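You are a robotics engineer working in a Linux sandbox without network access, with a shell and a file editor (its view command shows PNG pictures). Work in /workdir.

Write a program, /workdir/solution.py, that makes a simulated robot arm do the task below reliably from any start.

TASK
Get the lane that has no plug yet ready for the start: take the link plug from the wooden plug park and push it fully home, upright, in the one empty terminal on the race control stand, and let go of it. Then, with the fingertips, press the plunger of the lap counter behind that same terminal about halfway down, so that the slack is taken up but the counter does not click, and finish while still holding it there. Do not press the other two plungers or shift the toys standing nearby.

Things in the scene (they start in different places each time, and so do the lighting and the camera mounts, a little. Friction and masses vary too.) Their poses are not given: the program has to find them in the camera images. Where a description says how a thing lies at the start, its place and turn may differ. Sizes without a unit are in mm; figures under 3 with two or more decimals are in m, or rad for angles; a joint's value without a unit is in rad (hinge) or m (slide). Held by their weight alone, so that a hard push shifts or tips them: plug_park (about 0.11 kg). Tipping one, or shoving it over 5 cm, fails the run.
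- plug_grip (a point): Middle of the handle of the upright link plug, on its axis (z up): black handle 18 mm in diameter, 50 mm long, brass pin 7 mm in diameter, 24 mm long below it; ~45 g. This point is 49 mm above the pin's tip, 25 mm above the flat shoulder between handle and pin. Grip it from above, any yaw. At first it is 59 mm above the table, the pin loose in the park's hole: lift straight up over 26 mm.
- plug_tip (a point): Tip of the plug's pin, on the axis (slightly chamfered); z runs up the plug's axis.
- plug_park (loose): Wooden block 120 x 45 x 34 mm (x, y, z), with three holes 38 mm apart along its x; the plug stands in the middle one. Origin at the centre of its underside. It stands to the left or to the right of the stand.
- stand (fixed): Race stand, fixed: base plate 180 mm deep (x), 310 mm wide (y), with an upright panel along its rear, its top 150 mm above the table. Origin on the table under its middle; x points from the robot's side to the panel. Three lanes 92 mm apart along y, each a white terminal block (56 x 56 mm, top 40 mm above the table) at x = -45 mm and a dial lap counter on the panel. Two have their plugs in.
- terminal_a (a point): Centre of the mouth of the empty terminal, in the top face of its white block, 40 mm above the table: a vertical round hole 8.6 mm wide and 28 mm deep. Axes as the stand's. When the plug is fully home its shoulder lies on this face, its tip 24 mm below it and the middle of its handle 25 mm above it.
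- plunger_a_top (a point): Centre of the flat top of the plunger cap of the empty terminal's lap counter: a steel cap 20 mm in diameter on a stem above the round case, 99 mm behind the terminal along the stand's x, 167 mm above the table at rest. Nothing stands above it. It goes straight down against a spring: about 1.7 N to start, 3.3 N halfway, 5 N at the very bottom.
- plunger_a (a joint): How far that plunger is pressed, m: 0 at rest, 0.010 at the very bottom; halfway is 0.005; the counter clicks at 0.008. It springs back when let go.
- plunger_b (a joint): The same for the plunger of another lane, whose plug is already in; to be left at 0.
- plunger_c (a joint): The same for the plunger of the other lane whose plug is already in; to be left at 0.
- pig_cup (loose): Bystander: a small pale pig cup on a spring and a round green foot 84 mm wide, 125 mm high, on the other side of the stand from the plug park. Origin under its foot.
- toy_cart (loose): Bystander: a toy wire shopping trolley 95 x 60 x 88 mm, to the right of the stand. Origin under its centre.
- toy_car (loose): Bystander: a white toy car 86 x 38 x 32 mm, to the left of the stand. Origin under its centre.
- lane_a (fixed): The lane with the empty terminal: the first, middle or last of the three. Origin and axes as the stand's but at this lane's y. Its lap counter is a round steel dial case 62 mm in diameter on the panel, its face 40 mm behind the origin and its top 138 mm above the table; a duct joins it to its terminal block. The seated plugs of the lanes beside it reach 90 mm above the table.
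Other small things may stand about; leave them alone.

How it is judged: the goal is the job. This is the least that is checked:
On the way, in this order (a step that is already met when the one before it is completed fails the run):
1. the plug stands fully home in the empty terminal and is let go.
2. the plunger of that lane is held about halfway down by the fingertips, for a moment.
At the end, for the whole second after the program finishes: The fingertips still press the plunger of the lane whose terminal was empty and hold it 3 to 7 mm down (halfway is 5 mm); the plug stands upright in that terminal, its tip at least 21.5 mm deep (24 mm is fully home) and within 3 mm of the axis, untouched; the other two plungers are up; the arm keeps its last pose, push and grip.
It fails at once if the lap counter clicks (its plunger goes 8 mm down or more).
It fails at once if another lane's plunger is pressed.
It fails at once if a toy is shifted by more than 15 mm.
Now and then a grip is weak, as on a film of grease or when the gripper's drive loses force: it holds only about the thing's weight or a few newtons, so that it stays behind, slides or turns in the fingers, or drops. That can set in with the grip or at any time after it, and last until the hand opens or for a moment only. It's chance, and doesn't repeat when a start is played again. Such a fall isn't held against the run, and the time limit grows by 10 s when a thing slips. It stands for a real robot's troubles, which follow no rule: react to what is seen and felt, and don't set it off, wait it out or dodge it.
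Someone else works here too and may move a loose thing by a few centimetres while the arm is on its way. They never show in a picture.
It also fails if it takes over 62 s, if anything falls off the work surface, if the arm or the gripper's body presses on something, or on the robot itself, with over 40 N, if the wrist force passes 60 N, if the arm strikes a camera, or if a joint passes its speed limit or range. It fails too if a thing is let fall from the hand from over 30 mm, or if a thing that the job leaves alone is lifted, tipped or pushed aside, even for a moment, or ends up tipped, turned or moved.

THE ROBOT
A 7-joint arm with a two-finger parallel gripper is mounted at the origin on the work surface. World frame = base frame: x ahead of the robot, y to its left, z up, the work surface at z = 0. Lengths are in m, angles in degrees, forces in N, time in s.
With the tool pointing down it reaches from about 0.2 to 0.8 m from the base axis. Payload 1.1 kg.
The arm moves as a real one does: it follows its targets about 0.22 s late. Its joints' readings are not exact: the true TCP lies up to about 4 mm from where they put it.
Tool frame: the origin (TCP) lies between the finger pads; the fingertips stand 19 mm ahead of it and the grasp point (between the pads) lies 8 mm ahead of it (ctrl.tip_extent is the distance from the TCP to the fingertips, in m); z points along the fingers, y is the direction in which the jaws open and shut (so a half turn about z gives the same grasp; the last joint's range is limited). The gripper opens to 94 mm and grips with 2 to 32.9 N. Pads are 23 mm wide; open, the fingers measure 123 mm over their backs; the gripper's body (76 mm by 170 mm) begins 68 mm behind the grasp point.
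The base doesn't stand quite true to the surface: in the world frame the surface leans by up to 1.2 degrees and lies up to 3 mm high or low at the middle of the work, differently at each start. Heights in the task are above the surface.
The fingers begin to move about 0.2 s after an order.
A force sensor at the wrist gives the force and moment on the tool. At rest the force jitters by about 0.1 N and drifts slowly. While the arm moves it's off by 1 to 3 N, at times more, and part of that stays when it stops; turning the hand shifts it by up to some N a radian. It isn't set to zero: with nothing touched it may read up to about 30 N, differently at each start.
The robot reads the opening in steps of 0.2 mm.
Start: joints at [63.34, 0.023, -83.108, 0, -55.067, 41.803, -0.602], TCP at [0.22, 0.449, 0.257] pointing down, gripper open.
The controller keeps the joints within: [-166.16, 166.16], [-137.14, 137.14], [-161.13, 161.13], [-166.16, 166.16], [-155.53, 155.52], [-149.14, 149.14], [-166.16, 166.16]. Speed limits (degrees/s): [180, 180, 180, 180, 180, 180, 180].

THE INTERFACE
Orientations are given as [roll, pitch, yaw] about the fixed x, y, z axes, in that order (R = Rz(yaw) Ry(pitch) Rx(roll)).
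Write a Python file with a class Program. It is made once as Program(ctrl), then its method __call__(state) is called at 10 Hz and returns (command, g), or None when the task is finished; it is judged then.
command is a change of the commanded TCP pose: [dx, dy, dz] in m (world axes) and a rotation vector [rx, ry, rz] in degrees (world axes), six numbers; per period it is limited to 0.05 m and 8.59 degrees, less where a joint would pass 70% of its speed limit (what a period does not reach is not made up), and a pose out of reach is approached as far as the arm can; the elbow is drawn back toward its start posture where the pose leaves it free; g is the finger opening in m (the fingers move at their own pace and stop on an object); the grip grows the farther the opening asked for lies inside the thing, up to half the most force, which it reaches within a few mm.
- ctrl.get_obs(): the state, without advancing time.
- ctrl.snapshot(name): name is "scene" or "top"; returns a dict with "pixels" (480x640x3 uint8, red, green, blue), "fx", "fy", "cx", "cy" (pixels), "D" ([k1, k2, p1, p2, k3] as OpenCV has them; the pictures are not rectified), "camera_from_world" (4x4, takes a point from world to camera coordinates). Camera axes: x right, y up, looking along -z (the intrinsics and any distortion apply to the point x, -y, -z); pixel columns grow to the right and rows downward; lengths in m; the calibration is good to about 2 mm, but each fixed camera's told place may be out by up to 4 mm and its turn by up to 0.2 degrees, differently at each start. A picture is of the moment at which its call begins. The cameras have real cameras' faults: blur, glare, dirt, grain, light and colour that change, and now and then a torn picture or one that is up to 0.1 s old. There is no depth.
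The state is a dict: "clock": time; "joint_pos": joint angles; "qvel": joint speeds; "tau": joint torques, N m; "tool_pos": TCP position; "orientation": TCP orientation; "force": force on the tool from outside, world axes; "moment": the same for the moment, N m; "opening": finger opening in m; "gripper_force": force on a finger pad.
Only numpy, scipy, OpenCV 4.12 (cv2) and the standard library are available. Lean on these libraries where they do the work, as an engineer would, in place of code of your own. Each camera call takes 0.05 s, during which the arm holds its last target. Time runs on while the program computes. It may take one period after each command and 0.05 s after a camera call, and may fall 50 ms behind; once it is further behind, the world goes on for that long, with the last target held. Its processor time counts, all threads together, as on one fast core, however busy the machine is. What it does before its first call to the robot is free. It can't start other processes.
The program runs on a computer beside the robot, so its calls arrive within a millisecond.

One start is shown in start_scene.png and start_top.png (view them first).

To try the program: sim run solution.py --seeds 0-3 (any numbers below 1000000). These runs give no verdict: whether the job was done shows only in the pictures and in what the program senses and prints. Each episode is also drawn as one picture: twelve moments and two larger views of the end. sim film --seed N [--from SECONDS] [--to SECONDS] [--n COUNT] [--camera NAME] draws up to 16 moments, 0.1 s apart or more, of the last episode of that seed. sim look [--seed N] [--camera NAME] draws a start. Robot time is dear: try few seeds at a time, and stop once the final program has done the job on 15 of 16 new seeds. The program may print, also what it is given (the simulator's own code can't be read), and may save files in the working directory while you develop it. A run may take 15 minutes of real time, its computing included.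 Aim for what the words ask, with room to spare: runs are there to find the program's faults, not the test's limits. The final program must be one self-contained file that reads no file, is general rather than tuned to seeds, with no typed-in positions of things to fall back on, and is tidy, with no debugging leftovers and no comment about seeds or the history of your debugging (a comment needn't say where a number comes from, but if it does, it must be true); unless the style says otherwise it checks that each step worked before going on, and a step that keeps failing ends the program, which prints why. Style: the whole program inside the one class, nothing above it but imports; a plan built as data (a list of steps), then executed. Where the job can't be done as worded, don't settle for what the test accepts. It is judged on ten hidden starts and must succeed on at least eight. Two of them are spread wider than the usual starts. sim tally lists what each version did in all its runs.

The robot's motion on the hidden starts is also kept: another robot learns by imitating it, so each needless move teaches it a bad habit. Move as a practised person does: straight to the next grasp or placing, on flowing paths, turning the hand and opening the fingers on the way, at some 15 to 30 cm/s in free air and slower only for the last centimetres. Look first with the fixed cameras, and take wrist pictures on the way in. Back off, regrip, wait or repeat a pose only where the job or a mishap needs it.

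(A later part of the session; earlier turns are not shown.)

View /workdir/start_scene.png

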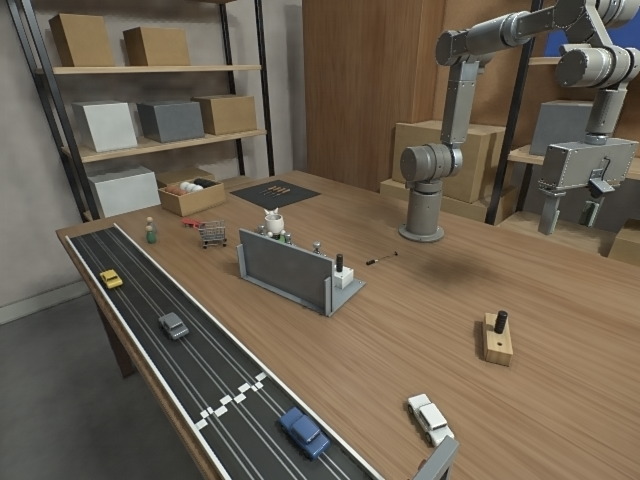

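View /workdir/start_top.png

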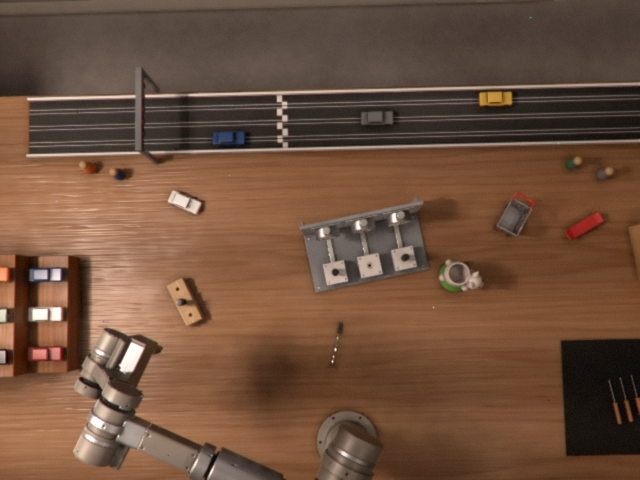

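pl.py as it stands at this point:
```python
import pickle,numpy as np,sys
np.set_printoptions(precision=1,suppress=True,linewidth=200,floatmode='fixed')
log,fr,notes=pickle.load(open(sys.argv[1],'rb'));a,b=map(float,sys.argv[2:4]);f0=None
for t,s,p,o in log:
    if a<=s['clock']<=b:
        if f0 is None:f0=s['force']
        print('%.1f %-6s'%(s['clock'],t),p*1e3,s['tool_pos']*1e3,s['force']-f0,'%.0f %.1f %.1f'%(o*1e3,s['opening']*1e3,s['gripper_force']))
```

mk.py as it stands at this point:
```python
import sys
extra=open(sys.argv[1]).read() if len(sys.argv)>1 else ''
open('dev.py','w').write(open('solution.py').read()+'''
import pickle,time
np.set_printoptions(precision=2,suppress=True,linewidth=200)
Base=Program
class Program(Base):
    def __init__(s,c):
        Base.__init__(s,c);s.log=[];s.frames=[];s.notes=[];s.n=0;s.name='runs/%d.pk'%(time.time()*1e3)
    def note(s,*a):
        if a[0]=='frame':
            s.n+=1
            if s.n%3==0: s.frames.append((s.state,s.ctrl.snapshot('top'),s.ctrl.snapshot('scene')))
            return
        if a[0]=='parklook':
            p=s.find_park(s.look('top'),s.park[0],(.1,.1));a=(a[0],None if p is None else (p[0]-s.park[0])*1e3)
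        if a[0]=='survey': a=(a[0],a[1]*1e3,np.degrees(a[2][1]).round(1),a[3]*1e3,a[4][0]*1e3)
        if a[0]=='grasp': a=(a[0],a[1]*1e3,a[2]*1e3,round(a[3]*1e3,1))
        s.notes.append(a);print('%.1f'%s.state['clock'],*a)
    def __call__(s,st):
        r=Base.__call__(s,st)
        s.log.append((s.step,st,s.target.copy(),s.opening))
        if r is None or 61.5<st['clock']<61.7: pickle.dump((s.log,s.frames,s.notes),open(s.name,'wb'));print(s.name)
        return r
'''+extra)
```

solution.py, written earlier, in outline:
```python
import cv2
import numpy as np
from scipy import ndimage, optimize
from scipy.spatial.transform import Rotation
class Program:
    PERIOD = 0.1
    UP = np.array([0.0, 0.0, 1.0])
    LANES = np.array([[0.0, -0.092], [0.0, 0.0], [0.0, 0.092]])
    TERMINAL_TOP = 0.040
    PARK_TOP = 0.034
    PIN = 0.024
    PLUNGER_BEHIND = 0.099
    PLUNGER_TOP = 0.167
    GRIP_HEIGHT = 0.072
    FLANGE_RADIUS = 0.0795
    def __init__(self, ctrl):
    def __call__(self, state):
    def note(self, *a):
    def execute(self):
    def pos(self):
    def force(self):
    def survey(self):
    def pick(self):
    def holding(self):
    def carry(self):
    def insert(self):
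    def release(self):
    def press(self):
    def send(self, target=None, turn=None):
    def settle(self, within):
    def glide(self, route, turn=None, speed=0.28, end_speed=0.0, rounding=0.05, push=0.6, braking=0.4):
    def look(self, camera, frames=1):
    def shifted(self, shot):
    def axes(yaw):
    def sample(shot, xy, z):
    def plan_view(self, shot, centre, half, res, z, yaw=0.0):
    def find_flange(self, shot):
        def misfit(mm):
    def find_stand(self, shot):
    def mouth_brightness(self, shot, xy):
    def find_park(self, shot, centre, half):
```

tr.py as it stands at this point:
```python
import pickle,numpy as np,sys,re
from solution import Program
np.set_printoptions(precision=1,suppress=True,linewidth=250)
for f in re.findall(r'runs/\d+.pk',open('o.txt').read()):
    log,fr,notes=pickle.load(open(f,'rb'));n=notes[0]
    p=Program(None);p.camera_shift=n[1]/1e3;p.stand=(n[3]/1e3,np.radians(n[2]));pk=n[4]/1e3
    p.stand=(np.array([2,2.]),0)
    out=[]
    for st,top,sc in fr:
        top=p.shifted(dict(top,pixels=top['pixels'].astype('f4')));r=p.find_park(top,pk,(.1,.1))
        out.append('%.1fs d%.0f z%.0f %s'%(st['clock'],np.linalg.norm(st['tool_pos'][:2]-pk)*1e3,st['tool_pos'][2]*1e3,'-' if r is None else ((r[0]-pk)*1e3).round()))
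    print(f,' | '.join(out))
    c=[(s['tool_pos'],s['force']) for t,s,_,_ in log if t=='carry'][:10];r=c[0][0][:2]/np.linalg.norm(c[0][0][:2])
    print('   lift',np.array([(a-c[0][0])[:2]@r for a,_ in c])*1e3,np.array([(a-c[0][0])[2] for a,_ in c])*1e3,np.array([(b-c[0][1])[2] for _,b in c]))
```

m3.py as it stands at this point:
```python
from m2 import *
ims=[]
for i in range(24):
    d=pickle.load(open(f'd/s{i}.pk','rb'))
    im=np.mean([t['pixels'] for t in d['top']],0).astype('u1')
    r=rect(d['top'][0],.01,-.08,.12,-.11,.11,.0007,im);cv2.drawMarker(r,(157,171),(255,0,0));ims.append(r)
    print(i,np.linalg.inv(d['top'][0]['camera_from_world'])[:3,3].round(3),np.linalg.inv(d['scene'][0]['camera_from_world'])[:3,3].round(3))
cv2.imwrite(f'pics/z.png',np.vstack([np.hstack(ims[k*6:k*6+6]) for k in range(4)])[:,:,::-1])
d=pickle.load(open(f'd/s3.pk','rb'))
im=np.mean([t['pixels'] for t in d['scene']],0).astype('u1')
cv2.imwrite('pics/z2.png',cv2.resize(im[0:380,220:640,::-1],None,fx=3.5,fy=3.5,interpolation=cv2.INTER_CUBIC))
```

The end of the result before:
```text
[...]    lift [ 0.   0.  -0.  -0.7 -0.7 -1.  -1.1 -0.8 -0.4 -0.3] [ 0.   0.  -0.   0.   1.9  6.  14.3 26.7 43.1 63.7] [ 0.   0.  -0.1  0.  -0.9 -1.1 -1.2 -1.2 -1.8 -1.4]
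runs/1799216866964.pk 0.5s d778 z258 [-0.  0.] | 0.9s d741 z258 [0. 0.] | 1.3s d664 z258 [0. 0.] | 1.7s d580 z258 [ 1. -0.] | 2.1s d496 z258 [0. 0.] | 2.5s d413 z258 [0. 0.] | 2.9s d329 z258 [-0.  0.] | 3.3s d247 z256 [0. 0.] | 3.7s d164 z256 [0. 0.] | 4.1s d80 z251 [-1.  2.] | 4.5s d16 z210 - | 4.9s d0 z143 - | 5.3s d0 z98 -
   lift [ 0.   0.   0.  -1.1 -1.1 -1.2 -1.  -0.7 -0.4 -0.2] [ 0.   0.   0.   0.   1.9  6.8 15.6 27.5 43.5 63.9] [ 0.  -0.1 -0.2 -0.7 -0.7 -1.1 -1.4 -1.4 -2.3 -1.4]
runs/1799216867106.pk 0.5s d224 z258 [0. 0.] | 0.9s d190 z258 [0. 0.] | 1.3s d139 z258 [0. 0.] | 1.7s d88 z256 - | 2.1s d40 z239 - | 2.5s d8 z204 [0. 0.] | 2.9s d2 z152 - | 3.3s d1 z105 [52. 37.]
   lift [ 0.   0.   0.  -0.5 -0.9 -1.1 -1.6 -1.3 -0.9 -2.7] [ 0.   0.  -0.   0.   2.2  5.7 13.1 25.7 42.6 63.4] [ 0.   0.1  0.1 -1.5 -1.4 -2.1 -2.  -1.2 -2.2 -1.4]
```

```bash
cd /workdir; sim run dev.py --seeds 12-23 | grep -v drawn >o.txt; grep -v -e survey -e peaks -e ' cap ' o.txt; python3 tr.py | grep -v lift | sed 's/\[[ -]*0\. *-\?0\.\]/0/g'
```

```text
seed 12: ran (16.03 s, 0.13 s of it while the program computed)
  printed:
    4.3 grasp [382.88 381.66  72.94] [0.26 0.45 0.94] 17.5
    7.0 parklook [-0.48 -1.01]
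    10.2 touch [  0.2    0.01 -19.  ] [-1.29  0.04  6.12]
    10.3 stop [  0.75   0.07 -19.04] [-1.57 -0.29  9.64]
    14.7 held 5.076878222511294 3.4681788541975713
    runs/1799216949090.pk
seed 13: ran (19.75 s, 0.15 s of it while the program computed)
  printed:
    6.9 grasp [ 462.85 -422.91   73.02] [0.49 0.26 1.02] 17.5
    9.9 parklook [-0.7   1.62]
    13.4 touch [  0.15  -0.21 -22.83] [-0.94 -0.71  6.6 ]
    13.6 stop [  0.32  -0.23 -22.89] [-2.26 -0.98 10.89]
    18.4 held 5.203750605941915 3.3653430432289686
    runs/1799216949112.pk
seed 14: ran (18.55 s, 0.15 s of it while the program computed)
  printed:
    6.1 grasp [ 349.09 -260.72   72.93] [0.43 0.26 0.93] 17.5
    8.9 parklook [-0.98  1.33]
    10.8 touch [ 0.4   0.14 -3.85] [0.25 0.24 3.05]
    12.4 stop [  3.07  -1.47 -25.55] [-3.24  0.92 13.27]
    17.2 held 5.093422243151596 3.3834649166470125
    runs/1799216949150.pk
seed 15: ran (18.23 s, 0.13 s of it while the program computed)
  printed:
    6.1 grasp [ 323.27 -279.84   73.  ] [0.5  0.33 1.  ] 17.7
    9.4 parklook [0. 2.]
    10.3 touch [0.08 0.11 8.26] [-0.51 -0.31  4.11]
    12.2 stop [  3.71  -1.76 -14.78] [-4.38 -0.16 15.3 ]
    16.9 held 5.162816745761995 3.2580744056777555
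    runs/1799216948975.pk
seed 16: ran (19.05 s, 0.15 s of it while the program computed)
  printed:
    6.4 grasp [ 453.87 -301.28   72.93] [0.36 0.45 0.93] 17.5
    9.2 parklook [-0.35  0.07]
    13.2 touch [  0.37  -0.23 -27.35] [-1.01  0.22  7.37]
    13.2 stop [  0.5   -0.21 -27.41] [-2.51  0.43 11.9 ]
    17.8 held 5.089064890720668 3.2698268810158133
    runs/1799216974979.pk
seed 17: ran (18.96 s, 0.16 s of it while the program computed)
  printed:
    6.8 grasp [ 375.24 -408.84   72.96] [0.4  0.22 0.96] 17.7
    9.5 parklook [-0.56  2.03]
    12.8 touch [  0.39  -0.03 -18.86] [-0.93  0.32  6.47]
    12.9 stop [  0.75  -0.14 -18.96] [-1.47 -0.12  9.09]
    17.7 held 5.129964145271532 3.3837745133904873
    runs/1799216978739.pk
seed 18: ran (8.61 s, 0.16 s of it while the program computed)
  printed:
    6.5 grasp [ 359.65 -344.     72.96] [0.44 0.31 0.96] 17.7
    carry lost
    runs/1799216982265.pk
seed 19: ran (18.66 s, 0.16 s of it while the program computed)
  printed:
    6.3 grasp [ 386.91 -305.25   73.01] [0.52 0.35 1.01] 17.7
    9.4 parklook [0.15 2.48]
    12.7 touch [  0.1   -0.08 -19.67] [-0.26 -0.64  5.08]
    12.8 stop [  0.5   -0.13 -19.78] [-1.52 -1.35  9.72]
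    17.4 held 5.165380163194983 3.1918091458823916
    runs/1799216983578.pk
seed 20: ran (20.96 s, 0.16 s of it while the program computed)
  printed:
    7.1 grasp [ 510.18 -428.74   72.94] [0.53 0.23 0.94] 17.5
    10.6 parklook [-1.1  -0.89]
    13.1 touch [ 0.51 -0.01 -9.69] [ 0.72 -0.31  4.11]
    15.0 stop [  3.58  -1.68 -31.2 ] [-4.25  3.51  8.96]
    19.7 held 5.015358207099058 3.0446911149742535
    runs/1799217012545.pk
seed 21: ran (16.66 s, 0.16 s of it while the program computed)
  printed:
    4.4 grasp [502.42 406.91  73.  ] [0.41 0.66 1.  ] 17.5
    7.3 parklook [-1.04 -1.03]
    8.9 touch [ 0.12 -0.38  0.75] [-0.19  0.28  3.16]
    10.6 stop [  0.33   2.51 -21.03] [-2.29 -5.18  9.79]
    15.4 held 5.197570492297299 3.312233832674282
    runs/1799217017414.pk
seed 22: ran (19.36 s, 0.16 s of it while the program computed)
  printed:
    6.3 grasp [ 437.15 -280.39   72.92] [0.36 0.4  0.92] 17.5
    9.0 parklook [-1.22  1.2 ]
    12.9 touch [  0.04  -0.03 -26.67] [-1.16 -0.01  6.68]
    13.0 stop [  0.13  -0.03 -26.69] [-2.04  0.18  9.84]
    18.1 held 5.098609423235118 3.504151047028815
    runs/1799217020145.pk
seed 23: ran (16.26 s, 0.16 s of it while the program computed)
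  printed:
    4.5 grasp [554.81 329.69  72.94] [0.51 0.54 0.94] 17.5
    7.2 parklook [-0.85 -1.51]
    8.8 touch [ 0.14 -0.21  0.94] [-0.07  0.33  3.81]
    10.7 stop [  1.18   2.77 -20.87] [-2.87 -3.78  9.79]
    15.0 held 5.026197190434123 3.2822369795145248
    runs/1799217020051.pk
12 run
runs/1799216949090.pk 0.5s d176 z257 0 | 0.9s d144 z259 0 | 1.3s d99 z257 0 | 1.7s d56 z248 0 | 2.1s d20 z227 0 | 2.5s d4 z186 - | 2.9s d2 z136 - | 3.3s d1 z96 -
runs/1799216949112.pk 0.5s d905 z257 0 | 0.9s d867 z257 0 | 1.3s d790 z258 0 | 1.7s d707 z258 0 | 2.1s d623 z258 0 | 2.5s d539 z258 0 | 2.9s d457 z256 0 | 3.3s d373 z256 [ 1. -0.] | 3.7s d290 z257 0 | 4.1s d206 z258 0 | 4.5s d122 z258 [-57. -14.] | 4.9s d43 z237 - | 5.3s d2 z178 - | 5.7s d1 z119 - | 6.1s d0 z85 -
runs/1799216949150.pk 0.5s d721 z257 0 | 0.9s d684 z258 0 | 1.3s d607 z259 0 | 1.7s d523 z259 0 | 2.1s d439 z259 0 | 2.5s d356 z259 0 | 2.9s d273 z257 0 | 3.3s d190 z256 0 | 3.7s d106 z256 - | 4.1s d32 z227 [ 13. -14.] | 4.5s d2 z162 - | 4.9s d0 z110 [ 20. -18.]
runs/1799216948975.pk 0.5s d736 z257 0 | 0.9s d699 z257 0 | 1.3s d621 z258 0 | 1.7s d538 z258 0 | 2.1s d454 z258 0 | 2.5s d370 z258 0 | 2.9s d287 z258 0 | 3.3s d205 z256 0 | 3.7s d121 z256 - | 4.1s d44 z234 - | 4.5s d4 z174 - | 4.9s d1 z118 - | 5.3s d0 z84 -
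runs/1799216974979.pk 0.5s d786 z257 0 | 0.9s d748 z257 0 | 1.3s d671 z258 0 | 1.7s d588 z258 0 | 2.1s d504 z258 0 | 2.5s d420 z258 0 | 2.9s d338 z256 0 | 3.3s d254 z256 0 | 3.7s d171 z257 [ 0. -1.] | 4.1s d87 z254 - | 4.5s d21 z213 - | 4.9s d1 z148 - | 5.3s d0 z101 -
runs/1799216978739.pk 0.5s d872 z258 0 | 0.9s d834 z258 0 | 1.3s d757 z259 [-1.  0.] | 1.7s d674 z259 0 | 2.1s d590 z259 0 | 2.5s d506 z259 0 | 2.9s d423 z257 0 | 3.3s d340 z256 0 | 3.7s d257 z257 0 | 4.1s d173 z258 - | 4.5s d90 z255 - | 4.9s d23 z215 - | 5.3s d1 z150 - | 5.7s d0 z102 -
runs/1799216982265.pk 0.5s d805 z257 0 | 0.9s d768 z257 0 | 1.3s d691 z258 0 | 1.7s d607 z258 0 | 2.1s d523 z258 0 | 2.5s d440 z258 0 | 2.9s d357 z257 0 | 3.3s d274 z256 0 | 3.7s d191 z256 0 | 4.1s d107 z256 - | 4.5s d34 z226 - | 4.9s d2 z163 - | 5.3s d0 z110 -
runs/1799216983578.pk 0.5s d772 z257 0 | 0.9s d735 z257 0 | 1.3s d658 z258 0 | 1.7s d574 z258 0 | 2.1s d490 z258 0 | 2.5s d407 z258 0 | 2.9s d324 z256 0 | 3.3s d241 z256 0 | 3.7s d158 z257 - | 4.1s d75 z250 [ 17. -41.] | 4.5s d12 z205 - | 4.9s d1 z139 - | 5.3s d0 z96 -
runs/1799217012545.pk 0.5s d924 z258 0 | 0.9s d887 z258 0 | 1.3s d809 z258 0 | 1.7s d726 z258 0 | 2.1s d642 z258 0 | 2.5s d558 z258 0 | 2.9s d476 z256 0 | 3.3s d393 z256 0 | 3.7s d309 z257 0 | 4.1s d225 z258 - | 4.5s d141 z258 - | 4.9s d59 z246 - | 5.3s d7 z192 - | 5.7s d1 z130 - | 6.1s d1 z91 -
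runs/1799217017414.pk 0.5s d285 z257 0 | 0.9s d249 z258 0 | 1.3s d187 z258 0 | 1.7s d124 z258 0 | 2.1s d62 z249 - | 2.5s d15 z212 - | 2.9s d2 z153 - | 3.3s d1 z104 -
runs/1799217020145.pk 0.5s d761 z257 0 | 0.9s d724 z258 0 | 1.3s d646 z258 0 | 1.7s d563 z258 0 | 2.1s d479 z258 0 | 2.5s d395 z258 0 | 2.9s d313 z256 0 | 3.3s d229 z256 0 | 3.7s d146 z257 - | 4.1s d63 z247 - | 4.5s d7 z197 - | 4.9s d1 z132 [ 31. -26.] | 5.3s d0 z92 -
runs/1799217020051.pk 0.5s d355 z257 0 | 0.9s d318 z258 0 | 1.3s d246 z258 0 | 1.7s d169 z258 0 | 2.1s d93 z256 - | 2.5s d27 z225 - | 2.9s d2 z163 - | 3.3s d1 z110 -
```

```bash
cd /workdir; python3 pl.py runs/1799216982265.pk 5.5 9; sim film --seed 18 --from 6.3 --to 8.6 --n 12; sim tally
```

```text
5.5 pick   [ 359.2 -344.3   73.9] [ 358.9 -343.8   91.1] [0.0 0.0 0.0] 70 69.9 0.0
5.6 pick   [ 359.2 -344.3   72.0] [ 359.3 -344.3   86.1] [-0.2 -0.4  0.2] 70 69.9 0.0
5.7 pick   [ 359.2 -344.3   72.0] [ 359.4 -344.3   81.0] [ 0.1 -0.9  0.4] 70 69.9 0.0
5.8 pick   [ 359.2 -344.3   72.0] [ 359.2 -344.1   76.7] [-0.2 -0.2  0.3] 70 69.9 0.0
5.9 pick   [ 359.2 -344.3   72.0] [ 359.2 -343.9   74.4] [-0.4  0.1  0.3] 0 69.9 0.0
6.0 pick   [ 359.2 -344.3   72.0] [ 359.5 -343.9   73.5] [-0.3 -0.2  0.5] 0 69.9 0.0
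6.1 pick   [ 359.2 -344.3   72.0] [ 359.6 -343.9   73.3] [-0.2 -0.1  0.4] 0 69.9 0.0
6.2 pick   [ 359.2 -344.3   72.0] [ 359.6 -343.9   73.1] [-0.2 -0.2  0.4] 0 57.5 0.0
6.3 pick   [ 359.2 -344.3   72.0] [ 359.6 -343.9   73.0] [-0.4 -0.2  0.4] 0 38.0 0.0
6.4 pick   [ 359.2 -344.3   72.0] [ 359.6 -344.0   73.0] [-1.0 -1.8  0.6] 0 17.7 9.1
6.5 carry  [ 359.9 -345.0   75.0] [ 359.7 -344.0   73.0] [-0.3 -0.2  0.4] 0 17.7 16.3
6.6 carry  [ 360.7 -345.7   79.0] [ 359.7 -344.0   73.0] [-0.1 -0.4  0.1] 0 17.5 16.5
6.7 carry  [ 360.7 -345.7   84.0] [ 359.7 -344.0   73.0] [-0.2 -0.3  0.6] 0 17.9 2.1
6.8 carry  [ 359.6 -344.6   91.0] [ 359.0 -343.4   73.0] [ 0.1 -0.2  0.5] 0 17.9 2.0
6.9 carry  [ 359.2 -344.3  100.0] [ 358.9 -343.3   74.8] [-0.1 -0.3 -0.5] 0 17.9 2.0
7.0 carry  [ 359.2 -344.3  115.0] [ 358.7 -343.1   79.4] [-0.8 -0.9 -0.4] 0 17.9 2.0
7.1 carry  [ 359.7 -343.6  136.0] [ 358.9 -343.2   88.1] [-0.3 -0.4 -0.9] 0 17.9 2.0
7.2 carry  [ 365.2 -336.8  161.3] [ 359.0 -343.4  100.1] [-0.6 -0.1  0.3] 0 17.7 2.0
7.3 carry  [ 365.2 -336.8  161.3] [ 359.3 -343.6  116.3] [-0.7 -1.8 -0.7] 0 3.2 0.0
picture: /workdir/pics/part_0_18.png
version 1, grab.py: 2 runs, on seeds 0-1; peak wrist force 0 N, highest fall 0 mm, largest shift of a thing to be left alone 0 mm
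version 2, grab.py: 24 runs, on seeds 0-23; peak wrist force 0 N, highest fall 0 mm, largest shift of a thing to be left alone 0 mm
version 3, exp.py: 1 runs, on seeds 0; peak wrist force 19 N, highest fall 0 mm, largest shift of a thing to be left alone 4 mm
version 4, exp2.py: 1 runs, on seeds 0; peak wrist force 40 N, highest fall 30 mm, largest shift of a thing to be left alone 3 mm
version 5, dev.py: 4 runs, on seeds 0-3; peak wrist force 21 N, highest fall 0 mm, largest shift of a thing to be left alone 3 mm
version 6, dev.py: 20 runs, on seeds 4-23; peak wrist force 16 N, highest fall 0 mm, largest shift of a thing to be left alone 4 mm
The program as it stands hasn't run.
```

View /workdir/pics/part_0_18.png

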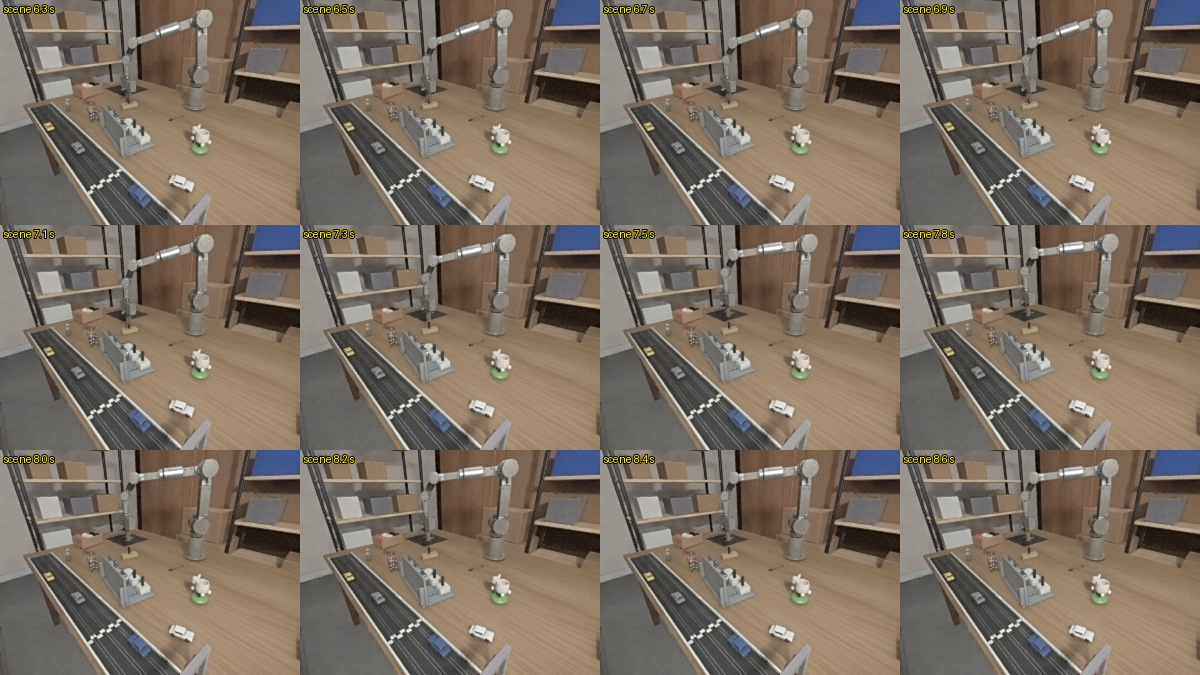

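```bash
cd /workdir; cat > inj0.py <<'E'
    def carry(s):
        import random
        frac=random.uniform(.1,.9);a=s.pos[:2].copy();home=np.array([.22,.449,.257])
        first=s.ref
        for c in Base.carry(s):
            yield c
            if np.linalg.norm(s.pos[:2]-a)>frac*np.linalg.norm(s.terminal-a)-.04 and s.pos[2]>.13: s.opening=.03
        print('dropped',frac,s.pos)
        p=s.target
        yield from s.glide([[*p[:2],.27],[*(p[:2]/np.linalg.norm(p[:2])*.23),.27]])
        for i in range(4): yield s.send()
        s.frames=[first,s.look('top',3)]
        for i in range(20): yield s.send()
        s.frames+=[s.look('top',3)]
        return 'x'
    def survey(s):
        r=yield from Base.survey(s)
        s.ref=s.look('top',3);s.n=.5
E
python3 mk.py inj0.py; sim run dev.py --seeds 0-7 | grep -v drawn >o.txt; grep -e drop -e ran o.txt; cat > v.py <<'E'
import pickle,re,numpy as np,cv2
from solution import Program
p=Program(None);ims=[]
for f in re.findall(r'runs/\d+.pk',open('o.txt').read()):
    fr=pickle.load(open(f,'rb'))[1]
    ims.append(np.hstack([p.plan_view(s,np.array([.42,0]),(.3,.55),.0022,.01)[0][::-1,::-1] for s in fr[1:]]))
cv2.imwrite('pics/z.png',np.hstack([np.vstack(ims[:4]),np.vstack(ims[4:])])[:,:,::-1].clip(0,255).astype('u1'))
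E
python3 v.py; cp o.txt drops.txt
```

View /workdir/pics/z.png

```text
seed 0: ran (11.56 s, 0.16 s of it while the program computed)
    dropped 0.729753372696174 [0.5  0.02 0.19]
seed 1: ran (10.55 s, 0.15 s of it while the program computed)
    dropped 0.4213800785551167 [0.48 0.14 0.19]
seed 2: ran (12.75 s, 0.15 s of it while the program computed)
    dropped 0.2689327130216822 [ 0.54 -0.16  0.19]
seed 3: ran (10.86 s, 0.16 s of it while the program computed)
    dropped 0.201153566840247 [0.51 0.28 0.19]
seed 4: ran (11.52 s, 0.12 s of it while the program computed)
    dropped 0.7612654657716375 [ 0.46 -0.01  0.19]
seed 5: ran (12.36 s, 0.16 s of it while the program computed)
    dropped 0.19991823428697214 [ 0.41 -0.21  0.19]
seed 6: ran (12.46 s, 0.16 s of it while the program computed)
    dropped 0.32494166312272404 [ 0.51 -0.08  0.19]
seed 7: ran (11.76 s, 0.16 s of it while the program computed)
    dropped 0.7205273756670898 [0.52 0.04 0.19]
```

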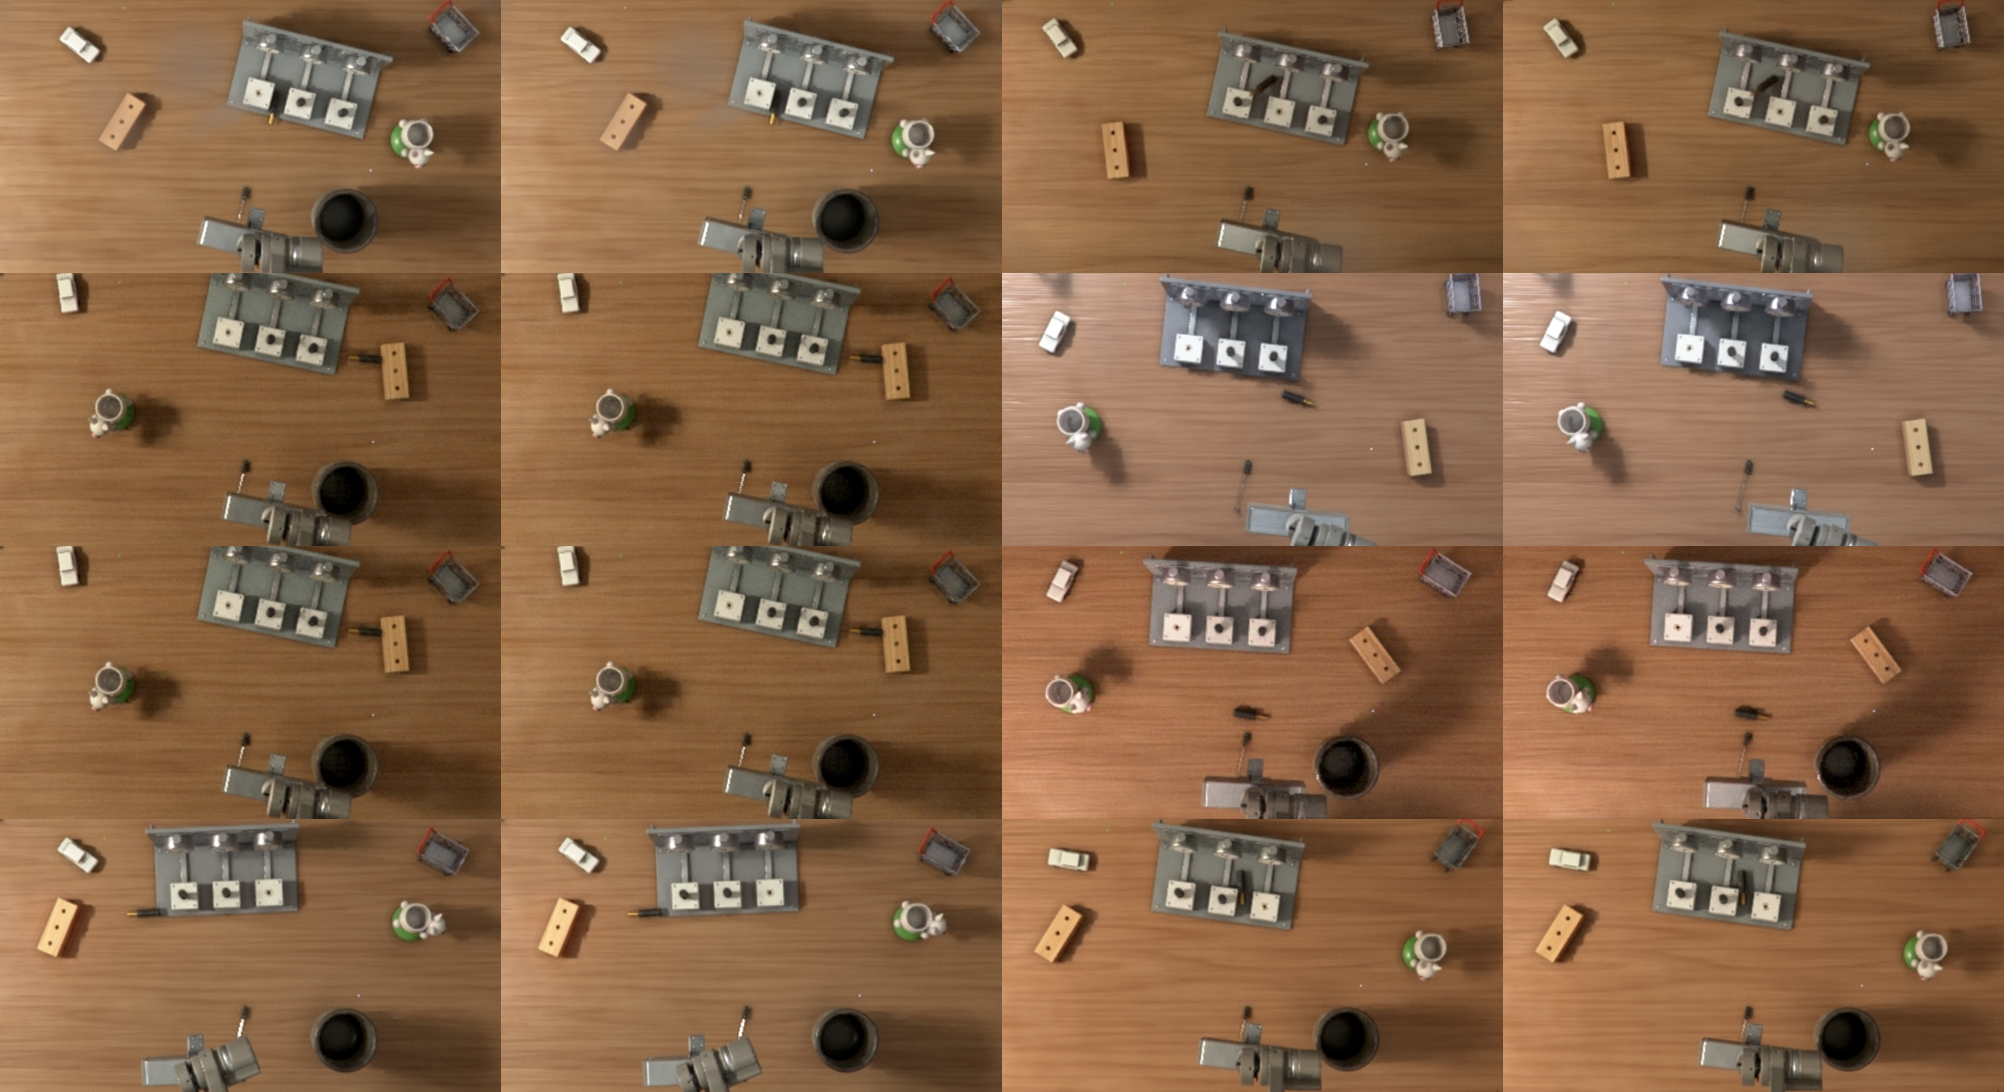

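```bash
cd /workdir; cat > t2.py <<'E'
import pickle,glob,numpy as np,cv2
from solution import Program
from scipy import ndimage
p=Program(None)
def upright(shot,xy,hw,z0,z1,res=.002):
    eye=np.linalg.inv(shot['camera_from_world'])[:2,3];d=(xy-eye)/np.linalg.norm(xy-eye);a=np.array([-d[1],d[0]])
    z,s=np.meshgrid(np.arange(z0,z1,res),np.arange(-hw,hw,res),indexing='ij')
    shot=dict(shot,pixels=shot['pixels'].astype('f4'))
    return cv2.GaussianBlur(p.sample(shot,xy+s[...,None]*a,z).mean(2),(0,0),1)
for f in sorted(glob.glob('runs/*.pk'))[:24]:
    log,fr,notes=pickle.load(open(f,'rb'));pk=notes[0][4]/1e3
    T=upright(fr[0][2],pk,.024,.02,.094);o=[]
    for st,top,sc in fr[-6:]:
        m=cv2.matchTemplate(upright(sc,pk,.074,-.01,.124),T,cv2.TM_CCOEFF_NORMED);i=np.unravel_index(m.argmax(),m.shape)
        o.append('z%.0f %.2f/%.2f(%d,%d)'%(st['tool_pos'][2]*1e3,m[15,25],m.max(),i[0]-15,i[1]-25))
    print(pk.round(2),'  '.join(o))
E
python3 t2.py
cat > t3.py <<'E'
import pickle,re,numpy as np,cv2,time
from solution import Program
from scipy import ndimage
p=Program(None);ims=[]
for f in re.findall(r'runs/\d+.pk',open('drops.txt').read()):
    fr=pickle.load(open(f,'rb'))[1];t=time.time()
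    res=.002
    (a,g),(b,_)=[p.plan_view(s,np.array([.49,0]),(.24,.6),res,.009) for s in fr[:2]]
    La,Lb=[np.log(cv2.GaussianBlur(x,(0,0),.7)+8) for x in (a,b)]
    ch=Lb-La;ch-=np.median(ch[::4,::4],(0,1))
    dark=(-ch.mean(2));sh=Lb.mean(2)
    cells=np.stack(np.mgrid[-20:21,-20:21],-1)*res;found=[]
    for yaw in np.radians(np.arange(0,180,6)):
        x,y=np.moveaxis(cells@p.axes(yaw).T,-1,0)
        mean=lambda im,m:cv2.filter2D(im,-1,(m/m.sum()).astype('f4'))
        core=(np.abs(x)<.025)&(np.abs(y)<.007)
        fl=[(np.abs(x)<.025)&(np.abs(y-s*.015)<.004) for s in (1,-1)]
        sc=mean(dark,core)-np.maximum(mean(dark,fl[0]),mean(dark,fl[1]))
        sc[mean(sh,core)>np.median(sh)-.3]=0
        i=np.unravel_index(sc.argmax(),sc.shape);found.append((sc[i],g[i],yaw))
    found.sort(key=lambda f:-f[0]);sc,c,yaw=found[0];second=max([0]+[f[0] for f in found if np.linalg.norm(f[1]-c)>.04])
    A,B=[np.log(p.plan_view(s,c,(.06,.03),.001,.009,yaw)[0]+8) for s in fr[:2]]
    D=B-A;D-=np.median(D,(0,1));y=D[...,0]+D[...,1]-2*D[...,2]
    print('%.2f %.2f'%(sc,second),c.round(3),np.degrees(yaw).round(),y[14:32,28:33].mean().round(2),y[89:107,28:33].mean().round(2),time.time()-t)
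    ims.append(np.vstack([np.exp(B),(D*100+128)]))
cv2.imwrite('pics/z.png',cv2.resize(np.hstack(ims),None,fx=3.5,fy=3.5)[:,:,::-1].clip(0,255).astype('u1'))
E
python3 t3.py
```

View /workdir/pics/z.png

```text
[0.48 0.42] z259 0.99/0.99(0,0)  z258 1.00/1.00(0,0)  z255 1.00/1.00(0,0)  z220 1.00/1.00(0,0)  z159 1.00/1.00(0,0)  z107 0.98/0.98(0,0)
[0.42 0.26] z259 1.00/1.00(0,0)  z259 0.99/0.99(0,0)  z256 1.00/1.00(0,0)  z210 1.00/1.00(0,0)  z144 1.00/1.00(0,0)  z99 0.99/0.99(0,0)
[ 0.5  -0.32] z257 0.99/0.99(0,0)  z257 1.00/1.00(0,0)  z233 1.00/1.00(0,0)  z173 1.00/1.00(0,0)  z115 0.96/0.96(1,0)  z83 0.80/0.80(0,0)
[0.45 0.28] z258 0.99/0.99(0,0)  z258 1.00/1.00(0,0)  z251 1.00/1.00(0,0)  z222 0.99/0.99(0,0)  z161 0.99/0.99(0,0)  z109 0.88/0.89(-1,0)
[0.39 0.3 ] z258 1.00/1.00(0,0)  z256 0.99/0.99(0,0)  z243 1.00/1.00(0,0)  z202 1.00/1.00(0,0)  z148 0.99/0.99(0,0)  z101 0.95/0.96(-1,0)
[ 0.48 -0.27] z256 0.99/0.99(0,0)  z257 0.99/0.99(0,0)  z248 0.99/0.99(0,0)  z198 0.98/0.98(0,0)  z134 0.99/0.99(0,0)  z93 0.82/0.83(-8,0)
[ 0.34 -0.36] z256 0.99/0.99(0,0)  z256 0.99/0.99(0,0)  z232 0.99/0.99(0,0)  z171 0.98/0.98(0,0)  z115 0.94/0.94(0,0)  z83 0.85/0.85(0,0)
[0.47 0.42] z258 1.00/1.00(0,0)  z256 1.00/1.00(0,0)  z237 1.00/1.00(0,0)  z195 1.00/1.00(0,0)  z134 0.95/0.95(-1,0)  z93 0.78/0.80(-2,0)
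[ 0.51 -0.43] z258 0.99/0.99(0,0)  z258 0.99/0.99(0,0)  z248 0.99/0.99(0,0)  z195 0.99/0.99(0,0)  z133 0.99/0.99(0,0)  z92 0.94/0.94(0,0)
[0.51 0.22] z258 1.00/1.00(0,0)  z257 1.00/1.00(0,0)  z255 1.00/1.00(0,0)  z221 1.00/1.00(0,0)  z153 0.98/0.98(0,0)  z105 0.88/0.88(1,0)
[ 0.32 -0.32] z256 0.99/0.99(0,0)  z256 0.99/0.99(0,0)  z251 0.99/0.99(0,0)  z210 0.99/0.99(0,0)  z143 0.99/0.99(0,0)  z98 0.95/0.95(0,0)
[0.44 0.43] z258 1.00/1.00(0,0)  z256 1.00/1.00(0,0)  z239 1.00/1.00(0,0)  z204 1.00/1.00(0,0)  z152 1.00/1.00(0,0)  z105 0.98/0.98(0,0)
[ 0.32 -0.28] z256 1.00/1.00(0,0)  z256 1.00/1.00(0,0)  z234 1.00/1.00(0,0)  z174 0.95/0.95(1,0)  z118 0.89/0.90(1,0)  z84 0.89/0.90(1,0)
[0.38 0.38] z257 1.00/1.00(0,0)  z248 1.00/1.00(0,0)  z227 1.00/1.00(0,0)  z186 1.00/1.00(0,0)  z136 0.98/0.98(0,0)  z96 0.95/0.95(0,0)
[ 0.46 -0.42] z258 1.00/1.00(0,0)  z258 1.00/1.00(0,0)  z237 0.99/0.99(0,0)  z178 0.98/0.98(0,0)  z119 0.94/0.95(1,0)  z85 0.90/0.90(0,0)
[ 0.35 -0.26] z257 0.98/0.98(0,0)  z256 0.99/0.99(0,0)  z256 0.99/0.99(0,0)  z227 0.96/0.96(0,0)  z162 0.95/0.95(0,0)  z110 0.94/0.94(1,0)
[ 0.45 -0.3 ] z256 1.00/1.00(0,0)  z257 1.00/1.00(0,0)  z254 1.00/1.00(0,0)  z213 0.99/0.99(0,0)  z148 0.97/0.97(0,0)  z101 0.75/0.75(1,0)
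[ 0.37 -0.41] z257 0.99/0.99(0,0)  z258 1.00/1.00(0,0)  z255 1.00/1.00(0,0)  z215 0.99/0.99(0,0)  z150 0.99/0.99(0,0)  z102 0.91/0.91(0,0)
[ 0.36 -0.34] z256 0.99/0.99(0,0)  z256 1.00/1.00(0,0)  z256 0.99/0.99(0,0)  z226 0.97/0.97(0,0)  z163 0.96/0.96(0,0)  z110 0.93/0.93(0,0)
[ 0.39 -0.31] z256 0.97/0.97(0,0)  z257 0.99/0.99(0,0)  z250 1.00/1.00(0,0)  z205 1.00/1.00(0,0)  z139 1.00/1.00(0,0)  z96 0.96/0.96(0,0)
[ 0.51 -0.43] z258 0.99/0.99(0,0)  z258 1.00/1.00(0,0)  z246 1.00/1.00(0,0)  z192 1.00/1.00(0,0)  z130 0.99/0.99(0,0)  z91 0.93/0.93(0,0)
[0.5  0.41] z258 0.96/0.96(-1,0)  z258 1.00/1.00(0,0)  z249 1.00/1.00(0,0)  z212 0.96/0.96(0,0)  z153 0.91/0.92(-1,0)  z104 0.67/0.79(-10,0)
[0.55 0.33] z258 1.00/1.00(0,0)  z258 1.00/1.00(0,0)  z256 1.00/1.00(0,0)  z225 1.00/1.00(0,0)  z163 1.00/1.00(0,0)  z110 0.88/0.88(-1,0)
[ 0.44 -0.28] z256 0.99/0.99(0,0)  z257 0.95/0.95(0,0)  z247 0.93/0.93(0,0)  z197 0.94/0.94(0,0)  z132 0.93/0.93(0,0)  z92 0.85/0.85(0,0)
0.57 0.00 [ 0.49  -0.058] 0.0 0.05 0.02 0.8599438667297363
0.50 0.13 [ 0.53  -0.268] 84.0 -0.02 0.11 0.8322129249572754
0.50 0.13 [ 0.53  -0.268] 84.0 -0.02 0.11 0.8348383903503418
0.60 0.12 [0.514 0.216] 96.0 -0.0 0.11 0.831862211227417
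0.82 0.00 [ 0.534 -0.03 ] 126.0 0.03 0.48 0.8043873310089111
0.55 0.10 [ 0.446 -0.088] 72.0 0.29 0.01 0.8307478427886963
0.67 0.27 [0.354 0.014] 84.0 0.65 0.02 0.8282101154327393
0.54 0.23 [0.586 0.018] 12.0 0.04 -0.03 0.8441832065582275
```

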